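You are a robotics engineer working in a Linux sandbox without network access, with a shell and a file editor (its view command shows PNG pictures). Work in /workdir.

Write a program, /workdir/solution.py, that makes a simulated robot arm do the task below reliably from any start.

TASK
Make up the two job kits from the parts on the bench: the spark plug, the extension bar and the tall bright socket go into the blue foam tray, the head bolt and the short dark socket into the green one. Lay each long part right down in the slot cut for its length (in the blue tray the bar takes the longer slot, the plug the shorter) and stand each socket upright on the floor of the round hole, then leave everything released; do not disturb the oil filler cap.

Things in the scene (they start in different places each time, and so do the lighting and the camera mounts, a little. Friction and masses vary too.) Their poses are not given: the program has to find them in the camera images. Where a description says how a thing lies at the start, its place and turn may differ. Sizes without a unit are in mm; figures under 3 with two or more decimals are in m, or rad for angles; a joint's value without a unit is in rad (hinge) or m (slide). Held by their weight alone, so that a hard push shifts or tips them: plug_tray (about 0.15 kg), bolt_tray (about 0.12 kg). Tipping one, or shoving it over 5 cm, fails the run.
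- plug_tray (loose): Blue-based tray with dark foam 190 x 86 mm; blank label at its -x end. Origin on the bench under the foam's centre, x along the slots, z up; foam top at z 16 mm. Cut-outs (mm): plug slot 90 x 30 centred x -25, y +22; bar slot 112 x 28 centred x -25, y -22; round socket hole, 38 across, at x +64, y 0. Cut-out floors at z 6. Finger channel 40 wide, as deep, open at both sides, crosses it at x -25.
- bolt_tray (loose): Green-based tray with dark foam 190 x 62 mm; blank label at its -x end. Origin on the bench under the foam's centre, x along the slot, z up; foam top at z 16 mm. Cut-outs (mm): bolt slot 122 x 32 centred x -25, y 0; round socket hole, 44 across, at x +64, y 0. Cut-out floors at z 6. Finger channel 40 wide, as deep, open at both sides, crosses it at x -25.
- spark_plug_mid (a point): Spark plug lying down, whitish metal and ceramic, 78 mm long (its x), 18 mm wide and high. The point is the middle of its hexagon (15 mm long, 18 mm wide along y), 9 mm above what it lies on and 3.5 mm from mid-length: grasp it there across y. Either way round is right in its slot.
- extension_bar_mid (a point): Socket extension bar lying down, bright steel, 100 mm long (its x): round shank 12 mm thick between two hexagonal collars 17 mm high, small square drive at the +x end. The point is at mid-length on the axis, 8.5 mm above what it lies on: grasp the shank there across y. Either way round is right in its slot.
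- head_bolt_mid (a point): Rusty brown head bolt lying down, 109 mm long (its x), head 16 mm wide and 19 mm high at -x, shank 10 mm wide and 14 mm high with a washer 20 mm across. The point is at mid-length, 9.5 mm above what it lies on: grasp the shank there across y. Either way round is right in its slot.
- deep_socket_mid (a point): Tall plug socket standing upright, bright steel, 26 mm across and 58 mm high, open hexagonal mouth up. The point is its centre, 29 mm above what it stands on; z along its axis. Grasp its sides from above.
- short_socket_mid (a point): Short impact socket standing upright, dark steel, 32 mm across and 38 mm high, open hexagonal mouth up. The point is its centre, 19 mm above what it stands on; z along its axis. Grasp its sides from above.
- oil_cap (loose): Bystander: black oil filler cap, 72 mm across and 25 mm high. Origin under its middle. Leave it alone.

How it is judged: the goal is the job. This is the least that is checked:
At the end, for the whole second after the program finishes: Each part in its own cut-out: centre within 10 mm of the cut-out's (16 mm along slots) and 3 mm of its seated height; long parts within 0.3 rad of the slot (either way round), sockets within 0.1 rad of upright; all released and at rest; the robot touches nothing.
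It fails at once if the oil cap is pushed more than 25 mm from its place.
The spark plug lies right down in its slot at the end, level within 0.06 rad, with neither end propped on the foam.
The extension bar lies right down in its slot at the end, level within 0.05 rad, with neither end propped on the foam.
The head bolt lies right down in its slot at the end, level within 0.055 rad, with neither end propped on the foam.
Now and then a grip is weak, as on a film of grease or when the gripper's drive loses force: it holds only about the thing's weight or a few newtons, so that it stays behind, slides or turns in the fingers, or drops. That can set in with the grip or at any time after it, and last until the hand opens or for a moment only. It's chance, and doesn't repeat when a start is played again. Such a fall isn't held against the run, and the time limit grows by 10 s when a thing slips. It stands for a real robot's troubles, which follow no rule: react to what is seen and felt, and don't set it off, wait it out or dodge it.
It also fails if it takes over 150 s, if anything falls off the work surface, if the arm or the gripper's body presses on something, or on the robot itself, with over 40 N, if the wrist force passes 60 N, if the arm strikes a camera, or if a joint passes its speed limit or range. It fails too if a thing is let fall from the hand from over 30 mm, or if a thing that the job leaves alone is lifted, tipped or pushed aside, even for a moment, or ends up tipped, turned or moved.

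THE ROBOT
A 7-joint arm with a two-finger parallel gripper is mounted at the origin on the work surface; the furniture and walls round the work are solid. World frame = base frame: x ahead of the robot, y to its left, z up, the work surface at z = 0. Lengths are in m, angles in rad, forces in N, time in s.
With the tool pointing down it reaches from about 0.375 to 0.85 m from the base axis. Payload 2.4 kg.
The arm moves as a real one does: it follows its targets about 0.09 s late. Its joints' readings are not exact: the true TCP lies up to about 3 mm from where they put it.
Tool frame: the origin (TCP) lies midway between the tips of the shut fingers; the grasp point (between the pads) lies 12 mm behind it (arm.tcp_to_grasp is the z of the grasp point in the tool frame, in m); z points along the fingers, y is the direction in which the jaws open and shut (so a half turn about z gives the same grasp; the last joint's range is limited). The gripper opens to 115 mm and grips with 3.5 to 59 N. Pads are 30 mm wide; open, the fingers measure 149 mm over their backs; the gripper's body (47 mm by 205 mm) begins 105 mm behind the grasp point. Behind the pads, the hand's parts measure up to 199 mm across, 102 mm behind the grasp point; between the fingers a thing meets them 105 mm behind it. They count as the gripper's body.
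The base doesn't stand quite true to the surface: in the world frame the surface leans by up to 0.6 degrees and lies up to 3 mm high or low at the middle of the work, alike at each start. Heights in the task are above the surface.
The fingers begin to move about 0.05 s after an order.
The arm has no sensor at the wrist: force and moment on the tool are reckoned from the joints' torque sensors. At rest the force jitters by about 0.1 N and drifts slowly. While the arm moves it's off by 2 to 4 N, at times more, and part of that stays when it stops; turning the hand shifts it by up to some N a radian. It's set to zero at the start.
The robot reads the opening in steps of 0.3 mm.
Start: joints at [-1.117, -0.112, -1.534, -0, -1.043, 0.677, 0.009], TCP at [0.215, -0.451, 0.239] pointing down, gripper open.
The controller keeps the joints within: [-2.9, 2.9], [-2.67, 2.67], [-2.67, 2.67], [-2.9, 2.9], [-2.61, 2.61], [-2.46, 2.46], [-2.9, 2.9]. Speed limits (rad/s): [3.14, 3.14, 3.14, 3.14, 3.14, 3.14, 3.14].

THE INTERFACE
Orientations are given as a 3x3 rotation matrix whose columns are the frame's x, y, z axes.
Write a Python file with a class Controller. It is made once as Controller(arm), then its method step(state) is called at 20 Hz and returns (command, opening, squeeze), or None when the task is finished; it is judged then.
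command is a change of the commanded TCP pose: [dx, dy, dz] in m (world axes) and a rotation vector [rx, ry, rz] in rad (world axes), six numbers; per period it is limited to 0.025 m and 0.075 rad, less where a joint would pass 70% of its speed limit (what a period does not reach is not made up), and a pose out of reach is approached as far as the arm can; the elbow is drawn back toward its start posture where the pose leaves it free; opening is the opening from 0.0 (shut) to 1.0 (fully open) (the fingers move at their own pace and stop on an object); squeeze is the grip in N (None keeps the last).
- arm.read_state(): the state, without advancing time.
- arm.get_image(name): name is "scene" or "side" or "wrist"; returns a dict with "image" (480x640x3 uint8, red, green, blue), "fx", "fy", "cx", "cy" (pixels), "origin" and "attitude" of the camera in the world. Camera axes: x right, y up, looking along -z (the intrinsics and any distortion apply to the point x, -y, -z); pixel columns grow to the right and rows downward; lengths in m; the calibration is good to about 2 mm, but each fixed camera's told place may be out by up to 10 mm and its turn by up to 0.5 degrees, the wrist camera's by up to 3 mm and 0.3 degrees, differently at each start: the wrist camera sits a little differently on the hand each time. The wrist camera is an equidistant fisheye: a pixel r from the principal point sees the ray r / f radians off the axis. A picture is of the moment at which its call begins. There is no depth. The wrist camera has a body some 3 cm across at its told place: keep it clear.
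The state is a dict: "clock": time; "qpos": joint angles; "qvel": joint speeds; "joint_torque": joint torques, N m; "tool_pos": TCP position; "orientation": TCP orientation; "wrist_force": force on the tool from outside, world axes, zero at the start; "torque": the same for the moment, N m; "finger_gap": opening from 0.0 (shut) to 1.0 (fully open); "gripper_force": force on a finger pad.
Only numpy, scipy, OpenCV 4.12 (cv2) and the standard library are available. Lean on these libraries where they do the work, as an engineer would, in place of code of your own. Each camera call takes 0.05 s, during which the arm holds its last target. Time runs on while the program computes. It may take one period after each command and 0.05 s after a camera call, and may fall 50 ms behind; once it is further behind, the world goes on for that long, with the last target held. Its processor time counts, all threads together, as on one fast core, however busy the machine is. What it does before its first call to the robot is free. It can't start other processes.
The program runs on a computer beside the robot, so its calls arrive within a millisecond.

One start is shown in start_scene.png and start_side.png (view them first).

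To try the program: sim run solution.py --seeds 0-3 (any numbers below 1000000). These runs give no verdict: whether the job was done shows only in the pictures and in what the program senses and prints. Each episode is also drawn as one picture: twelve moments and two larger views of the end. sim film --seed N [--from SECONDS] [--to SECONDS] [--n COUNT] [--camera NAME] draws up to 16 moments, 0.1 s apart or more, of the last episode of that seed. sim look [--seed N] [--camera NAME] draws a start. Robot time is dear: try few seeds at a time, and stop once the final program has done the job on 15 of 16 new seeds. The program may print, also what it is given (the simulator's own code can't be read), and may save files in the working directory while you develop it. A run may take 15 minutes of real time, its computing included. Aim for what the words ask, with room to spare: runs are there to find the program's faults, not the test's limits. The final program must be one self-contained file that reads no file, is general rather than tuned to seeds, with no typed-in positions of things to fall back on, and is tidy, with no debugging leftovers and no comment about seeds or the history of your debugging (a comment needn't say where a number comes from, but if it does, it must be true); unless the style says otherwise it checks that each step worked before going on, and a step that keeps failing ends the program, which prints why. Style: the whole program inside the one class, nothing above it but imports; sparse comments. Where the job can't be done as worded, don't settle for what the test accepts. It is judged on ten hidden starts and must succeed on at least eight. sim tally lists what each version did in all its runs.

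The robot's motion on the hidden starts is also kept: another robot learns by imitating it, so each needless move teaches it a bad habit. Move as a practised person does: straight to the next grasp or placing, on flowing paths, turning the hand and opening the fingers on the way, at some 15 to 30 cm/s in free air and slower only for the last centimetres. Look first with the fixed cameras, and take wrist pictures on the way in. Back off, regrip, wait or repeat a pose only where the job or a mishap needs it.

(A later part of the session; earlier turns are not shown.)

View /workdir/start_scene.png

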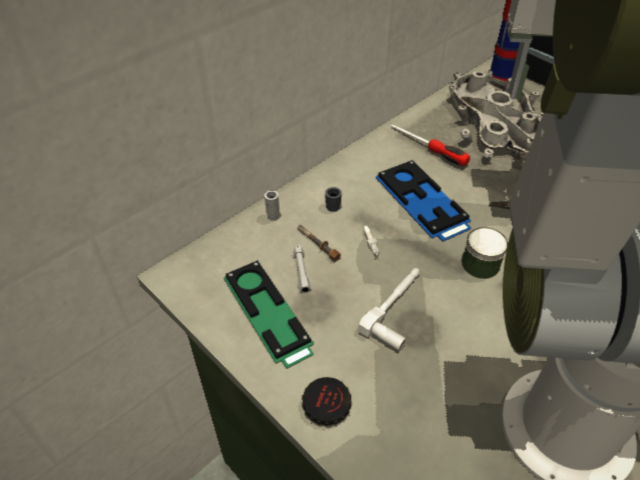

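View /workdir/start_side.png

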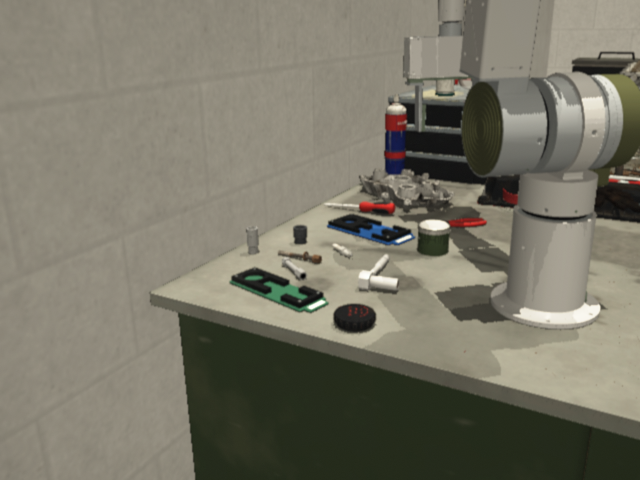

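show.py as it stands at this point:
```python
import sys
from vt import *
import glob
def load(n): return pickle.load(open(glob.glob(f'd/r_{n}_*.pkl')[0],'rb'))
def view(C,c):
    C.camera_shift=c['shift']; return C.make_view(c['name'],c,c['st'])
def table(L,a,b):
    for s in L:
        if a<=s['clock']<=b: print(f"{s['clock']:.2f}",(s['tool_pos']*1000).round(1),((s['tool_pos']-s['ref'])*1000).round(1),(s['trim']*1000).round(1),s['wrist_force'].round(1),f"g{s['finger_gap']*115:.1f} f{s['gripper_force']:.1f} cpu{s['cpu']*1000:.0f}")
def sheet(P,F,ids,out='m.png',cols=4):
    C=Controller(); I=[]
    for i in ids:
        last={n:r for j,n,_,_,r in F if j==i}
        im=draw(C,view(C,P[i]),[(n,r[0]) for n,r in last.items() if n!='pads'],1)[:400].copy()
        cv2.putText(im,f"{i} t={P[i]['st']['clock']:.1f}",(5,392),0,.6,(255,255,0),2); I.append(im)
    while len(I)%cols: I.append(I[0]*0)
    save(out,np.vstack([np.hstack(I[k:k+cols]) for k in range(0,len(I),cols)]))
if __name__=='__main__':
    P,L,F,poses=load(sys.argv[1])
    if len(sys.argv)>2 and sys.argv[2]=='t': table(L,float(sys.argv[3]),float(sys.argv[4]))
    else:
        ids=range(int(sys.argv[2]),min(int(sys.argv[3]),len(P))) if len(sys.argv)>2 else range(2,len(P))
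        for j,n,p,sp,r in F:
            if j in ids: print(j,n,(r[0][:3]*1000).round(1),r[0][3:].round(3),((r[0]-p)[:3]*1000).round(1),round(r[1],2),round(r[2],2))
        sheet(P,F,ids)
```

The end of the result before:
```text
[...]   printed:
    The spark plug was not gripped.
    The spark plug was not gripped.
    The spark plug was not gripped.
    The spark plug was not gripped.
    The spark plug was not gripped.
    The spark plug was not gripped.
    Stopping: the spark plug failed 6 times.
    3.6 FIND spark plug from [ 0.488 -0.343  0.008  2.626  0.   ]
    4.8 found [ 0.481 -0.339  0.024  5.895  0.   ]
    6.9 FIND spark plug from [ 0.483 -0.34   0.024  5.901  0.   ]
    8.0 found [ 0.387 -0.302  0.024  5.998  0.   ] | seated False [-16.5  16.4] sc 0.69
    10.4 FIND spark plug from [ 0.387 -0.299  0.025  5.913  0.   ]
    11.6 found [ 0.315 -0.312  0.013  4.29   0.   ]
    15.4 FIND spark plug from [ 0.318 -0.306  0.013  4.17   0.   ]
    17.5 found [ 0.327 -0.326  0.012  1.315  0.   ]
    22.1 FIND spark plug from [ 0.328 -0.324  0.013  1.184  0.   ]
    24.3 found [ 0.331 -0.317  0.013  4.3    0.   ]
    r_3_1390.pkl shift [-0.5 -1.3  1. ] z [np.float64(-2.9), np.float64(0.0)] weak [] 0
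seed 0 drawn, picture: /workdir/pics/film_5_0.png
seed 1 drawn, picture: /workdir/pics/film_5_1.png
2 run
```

```bash
cd /workdir; python3 show.py 4 2 24; cp m.png m2.png; python3 show.py 3 0 8
```

View /workdir/m2.png

View /workdir/m.png

```text
2 blue [513.9  69.3   0. ] [5.592 0.   ] [ 6.3 12.7  0. ] 0.71 0.85
2 green [ 381.5 -319.2    0. ] [5.827 0.   ] [7.5 4.1 0. ] 0.62 1.0
2 green [ 381.5 -319.2   -0.2] [5.827 0.   ] [ 0.   0.  -0.2] 0.62 1.0
2 short socket [623.8 -97.9  18.9] [0.    1.571] [ 8.1 11.   0. ] 0.63 1.0
2 tall socket [ 547.8 -138.8   28.9] [0.    1.571] [7.5 9.9 0. ] 0.64 1.0
2 head bolt [507.3 -50.4   9.5] [5.483 0.   ] [6.8 6.9 0. ] 0.74 1.0
2 extension bar [ 415.1 -213.7    8.4] [6.085 0.   ] [5.5 7.5 0. ] 0.7 1.0
2 spark plug [ 441.  -158.4    8.9] [5.981 0.   ] [7.  8.8 0. ] 0.55 1.0
3 extension bar [ 413.6 -215.9    8.4] [6.081 0.   ] [-1.5 -2.3  0. ] 0.7 1.0
4 blue [510.8  61.1   0. ] [5.611 0.   ] [-3.1 -8.2  0. ] 0.69 0.72
4 blue [510.8  61.1   2. ] [5.609 0.   ] [0.1 0.  2. ] 0.7 0.72
4 extension bar [479.7  63.1  42.4] [-0.684  0.001] [ 0.3 -0.1  0. ] 0.62 0.48
4 extension bar [480.7  62.1  53.7] [-0.684 -0.061] [ 1.2 -1.  11.3] 0.65 0.48
5 blue [510.8  60.9   2. ] [5.61 0.  ] [-0.  -0.2  0. ] 0.75 0.67
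5 blue [510.8  60.9   2.2] [5.61 0.  ] [-0.  -0.   0.2] 0.75 0.67
5 extension bar [478.2  59.8  16.7] [-0.673  0.   ] [0. 0. 0.] 0.59 0.79
6 head bolt [506.7 -54.9  11.2] [5.484 0.   ] [-0.6 -4.5  0. ] 0.7 1.0
7 green [ 381.5 -320.4   -0.2] [5.827 0.   ] [-0.  -1.2  0. ] 0.57 0.73
7 green [ 381.5 -320.5   -1.2] [5.828 0.   ] [ 0.  -0.1 -1. ] 0.57 0.73
7 head bolt [ 358.7 -304.5   43.7] [-0.466  0.003] [-1.   0.8  0. ] 0.92 0.39
7 head bolt [ 357.8 -304.3   36.6] [-0.466 -0.069] [-2.   1.  -7.1] 0.94 0.35
8 green [ 381.5 -320.5   -1.2] [5.825 0.   ] [0. 0. 0.] 0.59 0.69
8 green [ 381.5 -320.5   -0.8] [5.826 0.   ] [-0.  -0.   0.4] 0.59 0.69
8 head bolt [ 359.3 -310.1   14.7] [-0.449  0.   ] [ 0.4 -0.2  0. ] 0.92 0.73
9 spark plug [ 438.2 -162.1    9.5] [6.006 0.   ] [-2.8 -3.7  0. ] 0.51 1.0
10 blue [510.7  60.8   2.2] [5.615 0.   ] [-0.1 -0.1  0. ] 0.71 0.72
10 blue [510.7  60.7   1.8] [5.615 0.   ] [ 0.  -0.  -0.4] 0.71 0.72
10 spark plug [504.   87.2  43.2] [-0.666 -0.   ] [ 0.9 -0.7  0. ] 0.73 0.79
10 spark plug [504.1  87.1  45.3] [-0.666  0.106] [ 1.  -0.8  2.1] 0.77 0.79
11 blue [510.7  60.7   1.8] [5.613 0.   ] [0. 0. 0.] 0.74 0.72
11 blue [510.8  60.8   2.1] [5.613 0.   ] [0.1 0.  0.3] 0.75 0.72
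11 spark plug [506.2  92.9  17.1] [-0.69  0.  ] [-0.1  0.3  0. ] 0.66 1.0
12 short socket [ 620.  -103.5   20.3] [0.    1.571] [-3.7 -5.5  0. ] 0.61 1.0
13 green [ 381.5 -320.1   -0.8] [5.85 0.  ] [-0.   0.4  0. ] 0.15 0.43
13 short socket [ 442.2 -349.9   82.9] [-0.272  1.577] [ 0.5 -0.4  0. ] 0.41 0.87
13 short socket [ 438.  -348.5   89.9] [-0.272  1.343] [-3.7  1.   7. ] 0.48 0.93
14 green [ 381.8 -320.4   -0.8] [5.827 0.   ] [0.3 0.1 0. ] 0.38 0.43
14 short socket [ 439.9 -350.7   24.2] [0.    1.571] [-0.4 -0.2  0. ] 0.63 1.0
15 tall socket [ 544.2 -143.2   29.8] [0.    1.571] [-3.6 -4.5  0. ] 0.53 1.0
16 blue [510.7  61.2   2.1] [5.616 0.   ] [-0.   0.4  0. ] 0.35 0.38
16 tall socket [561.2  17.3  70.6] [-0.268  1.573] [ 0.4 -1.   0. ] 0.36 0.66
16 tall socket [568.7  16.2  78.7] [-0.268  1.719] [ 8.  -2.2  8.1] 0.5 0.68
17 blue [500.1  64.6   2.1] [5.567 0.   ] [-10.7   3.8   0. ] 0.27 0.41
17 tall socket [557.6  22.6  61.3] [-0.268  1.577] [ 3.1 -0.3  0. ] 0.49 0.72
17 tall socket [548.6  24.5  37.1] [-0.268  1.687] [ -5.9   1.6 -24.2] 0.51 0.72
18 blue [504.8  70.5   2.1] [5.658 0.   ] [-5.9  9.7  0. ] 0.13 0.48
18 tall socket [553.4  22.8  63. ] [-0.269  1.567] [0.1 0.4 0. ] 0.52 0.72
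18 tall socket [543.7  25.1  38.7] [-0.269  1.649] [ -9.7   2.7 -24.3] 0.51 0.7
19 blue [514.8  61.4   2.1] [5.63 0.  ] [4.  0.6 0. ] 0.14 0.51
19 tall socket [544.3  25.8  37.1] [0.    1.571] [-9.8  3.6  0. ] 0.36 1.0
20 blue [493.6  68.2   2.1] [5.53 0.  ] [-17.2   7.4   0. ] 0.61 0.74
20 blue [493.5  68.2   2. ] [5.531 0.   ] [-0.1 -0.  -0.1] 0.61 0.73
20 green [ 381.5 -320.5   -0.8] [5.826 0.   ] [0. 0. 0.] 0.0 0.0
20 tall socket [505.3  64.1  30.8] [0.    1.571] [2.3 2.1 0. ] 0.42 1.0
20 tall socket [544.8  26.2  30.8] [0.    1.571] [-0.2  0.2  0. ] 0.41 1.0
20 tall socket [534.4  25.6  30.8] [0.    1.571] [ 1.4 -0.4  0. ] 0.45 1.0
20 tall socket [490.6  41.7  30.8] [0.    1.571] [-3.4  6.7  0. ] 0.39 1.0
20 tall socket [535.8  25.6  37. ] [0.    1.571] [ 1.4 -0.   0. ] 0.44 1.0
20 tall socket [535.8  25.6  37. ] [0.    1.571] [0. 0. 0.] 0.44 1.0
20 tall socket [509.2  62.4  47. ] [0.    1.571] [ 3.9 -1.6  0. ] 0.46 1.0
20 tall socket [509.1  62.2  47. ] [0.    1.571] [-0.1 -0.2  0. ] 0.46 1.0
20 tall socket [546.2  25.6  37. ] [0.    1.571] [ 1.4 -0.6  0. ] 0.42 1.0
20 tall socket [546.4  25.5  37. ] [0.    1.571] [ 0.2 -0.   0. ] 0.43 1.0
20 tall socket [492.9  41.4  37. ] [0.    1.571] [ 2.3 -0.3  0. ] 0.38 1.0
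20 tall socket [492.9  41.4  37. ] [0.    1.571] [-0. -0.  0.] 0.38 1.0
20 tall socket [507.9  62.9  42.8] [0.    1.571] [-1.1  0.9  0. ] 0.46 1.0
20 tall socket [530.7  89.1  42.8] [0.    1.571] [-8.3  9.1  0. ] 0.49 0.42
20 tall socket [547.6  24.4  42.8] [0.    1.571] [-0.4 -1.6  0. ] 0.42 1.0
20 tall socket [547.3  65.3  42.8] [0.    1.571] [-0.7  0.3  0. ] 0.3 0.88
20 tall socket [527.5  92.3  47. ] [0.    1.571] [-3.2  3.2  0. ] 0.0 0.25
20 tall socket [527.5  92.3  47. ] [0.    1.571] [0. 0. 0.] 0.0 0.25
20 tall socket [509.   62.3  47. ] [0.    1.571] [ 1.1 -0.6  0. ] 0.46 1.0
20 tall socket [509.   62.3  47. ] [0.    1.571] [0. 0. 0.] 0.46 1.0
20 tall socket [546.4  25.5  37. ] [0.    1.571] [-1.2  1.   0. ] 0.42 1.0
20 tall socket [546.4  25.5  37. ] [0.    1.571] [0. 0. 0.] 0.43 1.0
20 tall socket [544.5  63.5  47. ] [0.    1.571] [-2.7 -1.8  0. ] 0.3 0.89
20 tall socket [544.5  63.5  47. ] [0.    1.571] [0. 0. 0.] 0.3 0.89
20 tall socket [567.2  21.4  14.8] [3.965 0.   ] [-1.8 -1.6  0. ] 0.65 1.0
20 tall socket [567.1  44.6  14.8] [5.483 0.   ] [1.1 0.6 0. ] 0.53 1.0
20 tall socket [522.9  -2.2  14.8] [2.41 0.  ] [ 1.9 -1.2  0. ] 0.54 1.0
20 tall socket [527.5  59.5  14.8] [0.967 0.   ] [0.5 0.5 0. ] 0.55 0.99
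20 tall socket [566.5  20.9  31. ] [3.967 0.   ] [-0.7 -0.5  0. ] 0.66 1.0
20 tall socket [566.6  20.9  31. ] [3.968 0.   ] [0.1 0.1 0. ] 0.66 1.0
20 tall socket [531.2  54.1  31. ] [0.962 0.   ] [ 3.7 -5.4  0. ] 0.42 0.94
20 tall socket [531.2  54.2  31. ] [0.952 0.   ] [0.  0.1 0. ] 0.43 0.96
20 tall socket [525.5   1.4  31. ] [2.409 0.   ] [2.6 3.6 0. ] 0.56 1.0
20 tall socket [525.6   1.4  31. ] [2.41 0.  ] [0. 0. 0.] 0.56 1.0
20 tall socket [566.5  43.8  31. ] [5.488 0.   ] [-0.6 -0.8  0. ] 0.53 1.0
20 tall socket [566.5  43.8  31. ] [5.486 0.   ] [-0. -0.  0.] 0.53 1.0
20 tall socket [566.3  43.7  26.8] [5.49 0.  ] [ 0.3 -0.3  0. ] 0.53 1.0
20 tall socket [566.5  21.4  26.8] [3.971 0.   ] [0.5 1.4 0. ] 0.67 1.0
20 tall socket [525.6   0.2  26.8] [2.394 0.   ] [1.6 1.2 0. ] 0.56 1.0
20 tall socket [549.4   2.1  26.8] [4. 0.] [-1.6  0.1  0. ] 0.61 1.0
20 tall socket [566.6  21.   31. ] [3.968 0.   ] [ 0.1 -0.4  0. ] 0.66 1.0
20 tall socket [566.6  21.   31. ] [3.969 0.   ] [0. 0. 0.] 0.66 1.0
20 tall socket [550.3   2.7  31. ] [4. 0.] [0.9 0.6 0. ] 0.59 1.0
20 tall socket [550.3   2.7  31. ] [3.999 0.   ] [0. 0. 0.] 0.59 1.0
20 tall socket [525.5   1.4  31. ] [2.407 0.   ] [-0.1  1.2  0. ] 0.56 1.0
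20 tall socket [525.5   1.4  31. ] [2.408 0.   ] [0. 0. 0.] 0.56 1.0
20 tall socket [566.4  43.8  31. ] [5.487 0.   ] [0.1 0.1 0. ] 0.53 1.0
20 tall socket [566.5  43.8  31. ] [5.486 0.   ] [ 0. -0.  0.] 0.53 1.0
21 tall socket [566.6  21.2  31. ] [3.965 0.   ] [-0.   0.2  0. ] 0.66 1.0
21 short socket [ 439.9 -350.7   24.2] [0.    1.571] [0. 0. 0.] 0.0 0.0
21 head bolt [ 359.3 -310.1   14.7] [-0.449  0.   ] [0. 0. 0.] 0.0 0.0
21 extension bar [460.5  56.8  22.4] [-0.556  0.119] [-17.7  -3.1   0. ] 0.52 0.71
21 spark plug [496.9  98.   22.7] [-0.762  0.139] [-9.3  5.1  0. ] 0.77 0.5
22 extension bar [464.8  66.7  26.5] [-0.707  0.   ] [ 4.3 10.   0. ] 0.59 1.0
23 blue [493.8  67.9   2. ] [5.528 0.   ] [ 0.2 -0.3  0. ] 0.65 0.95
23 blue [493.8  67.8   2.7] [5.529 0.   ] [ 0.  -0.1  0.7] 0.65 0.95
23 green [ 381.5 -320.5   -0.8] [5.826 0.   ] [0. 0. 0.] 0.0 0.0
23 extension bar [472.3  41.5  11.1] [2.336 0.   ] [2.3 6.5 0. ] 0.41 1.0
23 extension bar [450.4  93.9  11.1] [2.536 0.   ] [-4.6 -4.1  0. ] 0.43 1.0
23 extension bar [489.7  63.1  11.1] [2.48 0.  ] [ 1.7 -1.9  0. ] 0.44 1.0
23 extension bar [458.5  74.6  11.1] [2.428 0.   ] [0.5 0.6 0. ] 0.49 1.0
23 extension bar [460.4  72.1  17.2] [2.411 0.   ] [ 1.9 -2.5  0. ] 0.48 1.0
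23 extension bar [460.4  72.2  17.2] [2.411 0.   ] [-0.1  0.1  0. ] 0.48 1.0
23 extension bar [489.7  63.   27.2] [2.411 0.   ] [ 0.  -0.1  0. ] 0.4 1.0
23 extension bar [489.8  63.   27.2] [2.41 0.  ] [ 0. -0.  0.] 0.4 1.0
23 extension bar [446.5  96.3  27.2] [2.558 0.   ] [-3.8  2.4  0. ] 0.41 1.0
23 extension bar [444.6  93.7  23.7] [2.701 0.119] [-1.9 -2.6  0. ] 0.44 1.0
23 extension bar [476.7  40.9  23.7] [ 2.475 -0.119] [ 4.4 -0.6  0. ] 0.47 1.0
23 extension bar [476.8  40.9  23.7] [ 2.475 -0.119] [ 0.1 -0.1  0. ] 0.47 1.0
23 extension bar [465.   67.4  23.1] [5.54 0.  ] [ 1.  -0.6  0. ] 0.59 1.0
23 extension bar [431.8  82.2  23.1] [2.308 0.   ] [ 3.8 -6.8  0. ] 0.54 1.0
23 extension bar [497.2  11.   23.1] [2.318 0.   ] [ 0.2 -0.   0. ] 0.38 1.0
23 extension bar [549.9  65.2  23.1] [5.533 0.   ] [-1.1  0.2  0. ] 0.41 1.0
23 extension bar [465.   67.5  17.2] [5.543 0.   ] [-0.   0.1  0. ] 0.59 1.0
23 extension bar [465.   67.5  17.2] [5.543 0.   ] [0. 0. 0.] 0.59 1.0
23 extension bar [433.9  81.   23.7] [2.284 0.119] [ 2.1 -1.2  0. ] 0.52 1.0
23 extension bar [432.9  81.5  27.2] [2.295 0.   ] [-1.   0.5  0. ] 0.54 1.0
23 extension bar [548.5  65.2  27.2] [5.532 0.   ] [-1.5  0.1  0. ] 0.41 1.0
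23 extension bar [548.5  65.3  27.2] [5.53 0.  ] [0. 0. 0.] 0.41 1.0
23 extension bar [496.9  11.8  27.2] [2.324 0.   ] [-0.2  0.9  0. ] 0.39 1.0
23 extension bar [496.9  11.8  27.2] [2.324 0.   ] [0. 0. 0.] 0.39 1.0
1 pads [0.9 1.  1. ] [0. 0.] [0.9 1.  1. ] 0.56 1.0
0 blue [ 417.7 -345.9    0. ] [5.885 0.   ] [ 0.9 -1.1  0. ] 0.72 1.0
0 blue [ 376.9 -329.4    0. ] [2.737 0.   ] [-0.9  0.4  0. ] 0.41 1.0
0 green [512.1  65.    0. ] [5.734 0.   ] [0.3 1.5 0. ] 0.7 1.0
0 green [470.7  91.7   0. ] [2.562 0.   ] [-5.   1.2  0. ] 0.5 1.0
0 short socket [ 570.5 -159.1   19. ] [0.    1.571] [1.5 0.9 0. ] 0.71 1.0
0 short socket [627.1 -56.1  19. ] [0.    1.571] [ 4.1 -1.1  0. ] 0.42 1.0
0 short socket [ 493.1 -303.6   19. ] [0.    1.571] [-3.9  9.4  0. ] 0.33 1.0
0 short socket [ 316.9 -265.1   19. ] [0.    1.571] [-0.1 -0.1  0. ] 0.25 1.0
0 tall socket [614.7 -41.4  29. ] [0.    1.571] [0.7 1.6 0. ] 0.68 1.0
0 tall socket [ 314.6 -291.9   29. ] [0.    1.571] [ 6.6 -2.9  0. ] 0.43 1.0
0 tall socket [ 480.8 -132.8   29. ] [0.    1.571] [7.8 6.2 0. ] 0.32 1.0
0 tall socket [ 464.8 -124.    29. ] [0.    1.571] [0.8 0.  0. ] 0.27 1.0
0 head bolt [ 447.7 -244.1    9.5] [6.029 0.   ] [-1.3 -0.1  0. ] 0.8 1.0
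0 head bolt [ 447.4 -244.3    9.5] [2.974 0.   ] [ 1.4 -0.3  0. ] 0.59 1.0
0 head bolt [ 414.1 -237.2    9.5] [2.953 0.   ] [-1.9 -5.2  0. ] 0.52 1.0
0 head bolt [ 413.4 -253.2    9.5] [5.202 0.   ] [ 3.4 -3.2  0. ] 0.48 1.0
0 extension bar [ 486.4 -153.7    8.5] [5.248 0.   ] [-1.6  0.3  0. ] 0.72 1.0
0 extension bar [ 484.2 -149.7    8.5] [2.103 0.   ] [-0.8  1.3  0. ] 0.68 1.0
0 extension bar [ 474.7 -319.2    8.5] [2.671 0.   ] [-1.3 -6.2  0. ] 0.69 1.0
0 extension bar [ 365.1 -273.4    8.5] [3.33 0.  ] [-8.9 -2.4  0. ] 0.59 1.0
0 spark plug [ 486.6 -323.8    9. ] [2.753 0.   ] [-4.4 -4.8  0. ] 0.79 1.0
0 spark plug [ 478.9 -320.6    9. ] [2.743 0.   ] [ 2.9 -7.6  0. ] 0.76 1.0
0 spark plug [ 378.6 -281.4    9. ] [2.705 0.   ] [-4.4 -7.4  0. ] 0.62 1.0
0 spark plug [495.1 -21.7   9. ] [5.544 0.   ] [1.1 0.3 0. ] 0.61 1.0
2 blue [ 411.1 -352.4    0. ] [5.893 0.   ] [-6.7 -6.5  0. ] 0.75 0.94
2 blue [ 411.  -352.1   -1.1] [5.893 0.   ] [-0.   0.2 -1.1] 0.75 0.94
2 green [507.   68.7   0. ] [5.727 0.   ] [-5.1  3.7  0. ] 0.64 0.38
2 short socket [ 565.7 -157.6   18.5] [0.    1.571] [-4.8  1.5  0. ] 0.61 1.0
2 tall socket [611.8 -34.1  28.8] [0.    1.571] [-2.9  7.3  0. ] 0.57 0.38
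2 head bolt [ 441.4 -250.1    8.7] [6.053 0.   ] [-6.3 -6.   0. ] 0.72 0.81
2 extension bar [ 480.4 -153.8    8. ] [5.243 0.   ] [-6.  -0.1  0. ] 0.67 1.0
2 spark plug [ 486.7 -342.5    8. ] [2.654 0.   ] [  0.  -18.7   0. ] 0.32 1.0
3 spark plug [ 488.2 -342.6    8. ] [2.626 0.   ] [  1.5 -18.8   0. ] 0.48 1.0
4 blue [ 411.  -353.2   -1.1] [5.894 0.   ] [-0.1 -1.1  0. ] 0.7 0.65
4 blue [ 411.  -353.2   -1.1] [5.894 0.   ] [0. 0. 0.] 0.7 0.65
4 green [512.1  65.    0. ] [5.734 0.   ] [0. 0. 0.] 0.0 0.0
4 spark plug [ 500.  -373.8    8. ] [4.504 0.   ] [-0.  -0.8  0. ] 0.41 1.0
4 spark plug [ 481.9 -338.4    8. ] [5.896 0.   ] [-0.1 -1.4  0. ] 0.42 1.0
4 spark plug [ 443.1 -378.3    8. ] [0.525 0.   ] [0.1 3.7 0. ] 0.39 0.78
4 spark plug [ 458.2 -415.8    8. ] [2.782 0.   ] [ 0.2 -3.8  0. ] 0.37 0.9
4 spark plug [ 481.3 -339.1   23.9] [5.896 0.   ] [-0.6 -0.7  0. ] 0.43 1.0
4 spark plug [ 481.3 -339.1   23.9] [5.897 0.   ] [0. 0. 0.] 0.43 1.0
4 spark plug [ 499.6 -375.3   23.9] [4.483 0.   ] [-0.4 -1.5  0. ] 0.41 1.0
4 spark plug [ 500.1 -375.4   23.9] [4.494 0.   ] [ 0.5 -0.1  0. ] 0.41 1.0
4 spark plug [ 437.8 -377.9   23.9] [0.42 0.  ] [-5.3  0.4  0. ] 0.38 0.64
4 spark plug [ 437.8 -377.8   23.9] [0.419 0.   ] [0.  0.1 0. ] 0.38 0.64
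4 spark plug [ 459.5 -411.5   23.9] [2.771 0.   ] [1.3 4.4 0. ] 0.38 0.83
4 spark plug [ 459.5 -411.4   23.9] [2.771 0.   ] [-0.  0.  0.] 0.37 0.83
4 spark plug [ 482.2 -339.4   20. ] [5.899 0.   ] [0.2 0.6 0. ] 0.42 1.0
4 spark plug [ 500.1 -374.8   20. ] [4.5 0. ] [-2.9  1.2  0. ] 0.41 1.0
4 spark plug [ 422.  -316.5   20. ] [6.01 0.  ] [-3.  -0.5  0. ] 0.37 1.0
4 spark plug [ 363.9 -328.    20. ] [1.183 0.   ] [-7.1  3.   0. ] 0.36 0.38
4 spark plug [ 481.3 -339.1   23.9] [5.894 0.   ] [-0.9  0.3  0. ] 0.43 1.0
4 spark plug [ 481.3 -339.1   23.9] [5.894 0.   ] [0. 0. 0.] 0.43 1.0
4 spark plug [ 499.4 -375.2   23.9] [4.489 0.   ] [-0.7 -0.4  0. ] 0.41 1.0
4 spark plug [ 499.4 -375.2   23.9] [4.49 0.  ] [-0. -0.  0.] 0.41 1.0
4 spark plug [ 417.5 -315.7   23.9] [6.044 0.   ] [-4.5  0.8  0. ] 0.4 0.96
4 spark plug [ 419.9 -315.9   23. ] [5.989 0.236] [ 2.4 -0.1  0. ] 0.4 1.0
4 spark plug [ 363.9 -328.    23.9] [1.183 0.   ] [0. 0. 0.] 0.0 0.26
4 spark plug [ 363.9 -328.    23.9] [1.183 0.   ] [0. 0. 0.] 0.0 0.26
5 spark plug [ 481.1 -339.    23.9] [5.895 0.   ] [-0.2  0.1  0. ] 0.43 1.0
5 tall socket [614.7 -41.4  28.8] [0.    1.571] [0. 0. 0.] 0.0 0.23
5 extension bar [ 478.7 -155.4    8. ] [5.262 0.   ] [-1.7 -1.6  0. ] 0.63 0.39
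5 short socket [ 564.4 -158.7   18.5] [0.    1.571] [-1.3 -1.1  0. ] 0.58 1.0
5 head bolt [ 441.9 -250.5    8.7] [6.044 0.   ] [ 0.6 -0.5  0. ] 0.72 0.32
6 blue [ 410.9 -353.2   -1.1] [5.896 0.   ] [-0.1 -0.   0. ] 0.7 0.65
6 blue [ 411.1 -353.2   -0.6] [5.896 0.   ] [ 0.2 -0.   0.5] 0.7 0.65
6 green [512.1  65.    0. ] [5.734 0.   ] [0. 0. 0.] 0.0 0.0
6 short socket [ 564.5 -159.    18.7] [0.    1.571] [ 0.1 -0.3  0. ] 0.58 1.0
6 tall socket [614.7 -41.4  28.9] [0.    1.571] [0. 0. 0.] 0.0 0.23
6 head bolt [ 442.2 -250.8    9.1] [6.049 0.   ] [ 0.9 -0.7  0. ] 0.69 0.33
6 extension bar [ 478.4 -155.6    8.2] [5.272 0.   ] [-2.  -1.8  0. ] 0.62 0.39
6 spark plug [ 481.1 -339.1   24.4] [5.902 0.   ] [-0.  -0.2  0. ] 0.44 1.0
7 spark plug [ 483.2 -339.8   24.4] [5.901 0.   ] [ 2.1 -0.7  0. ] 0.43 1.0
```

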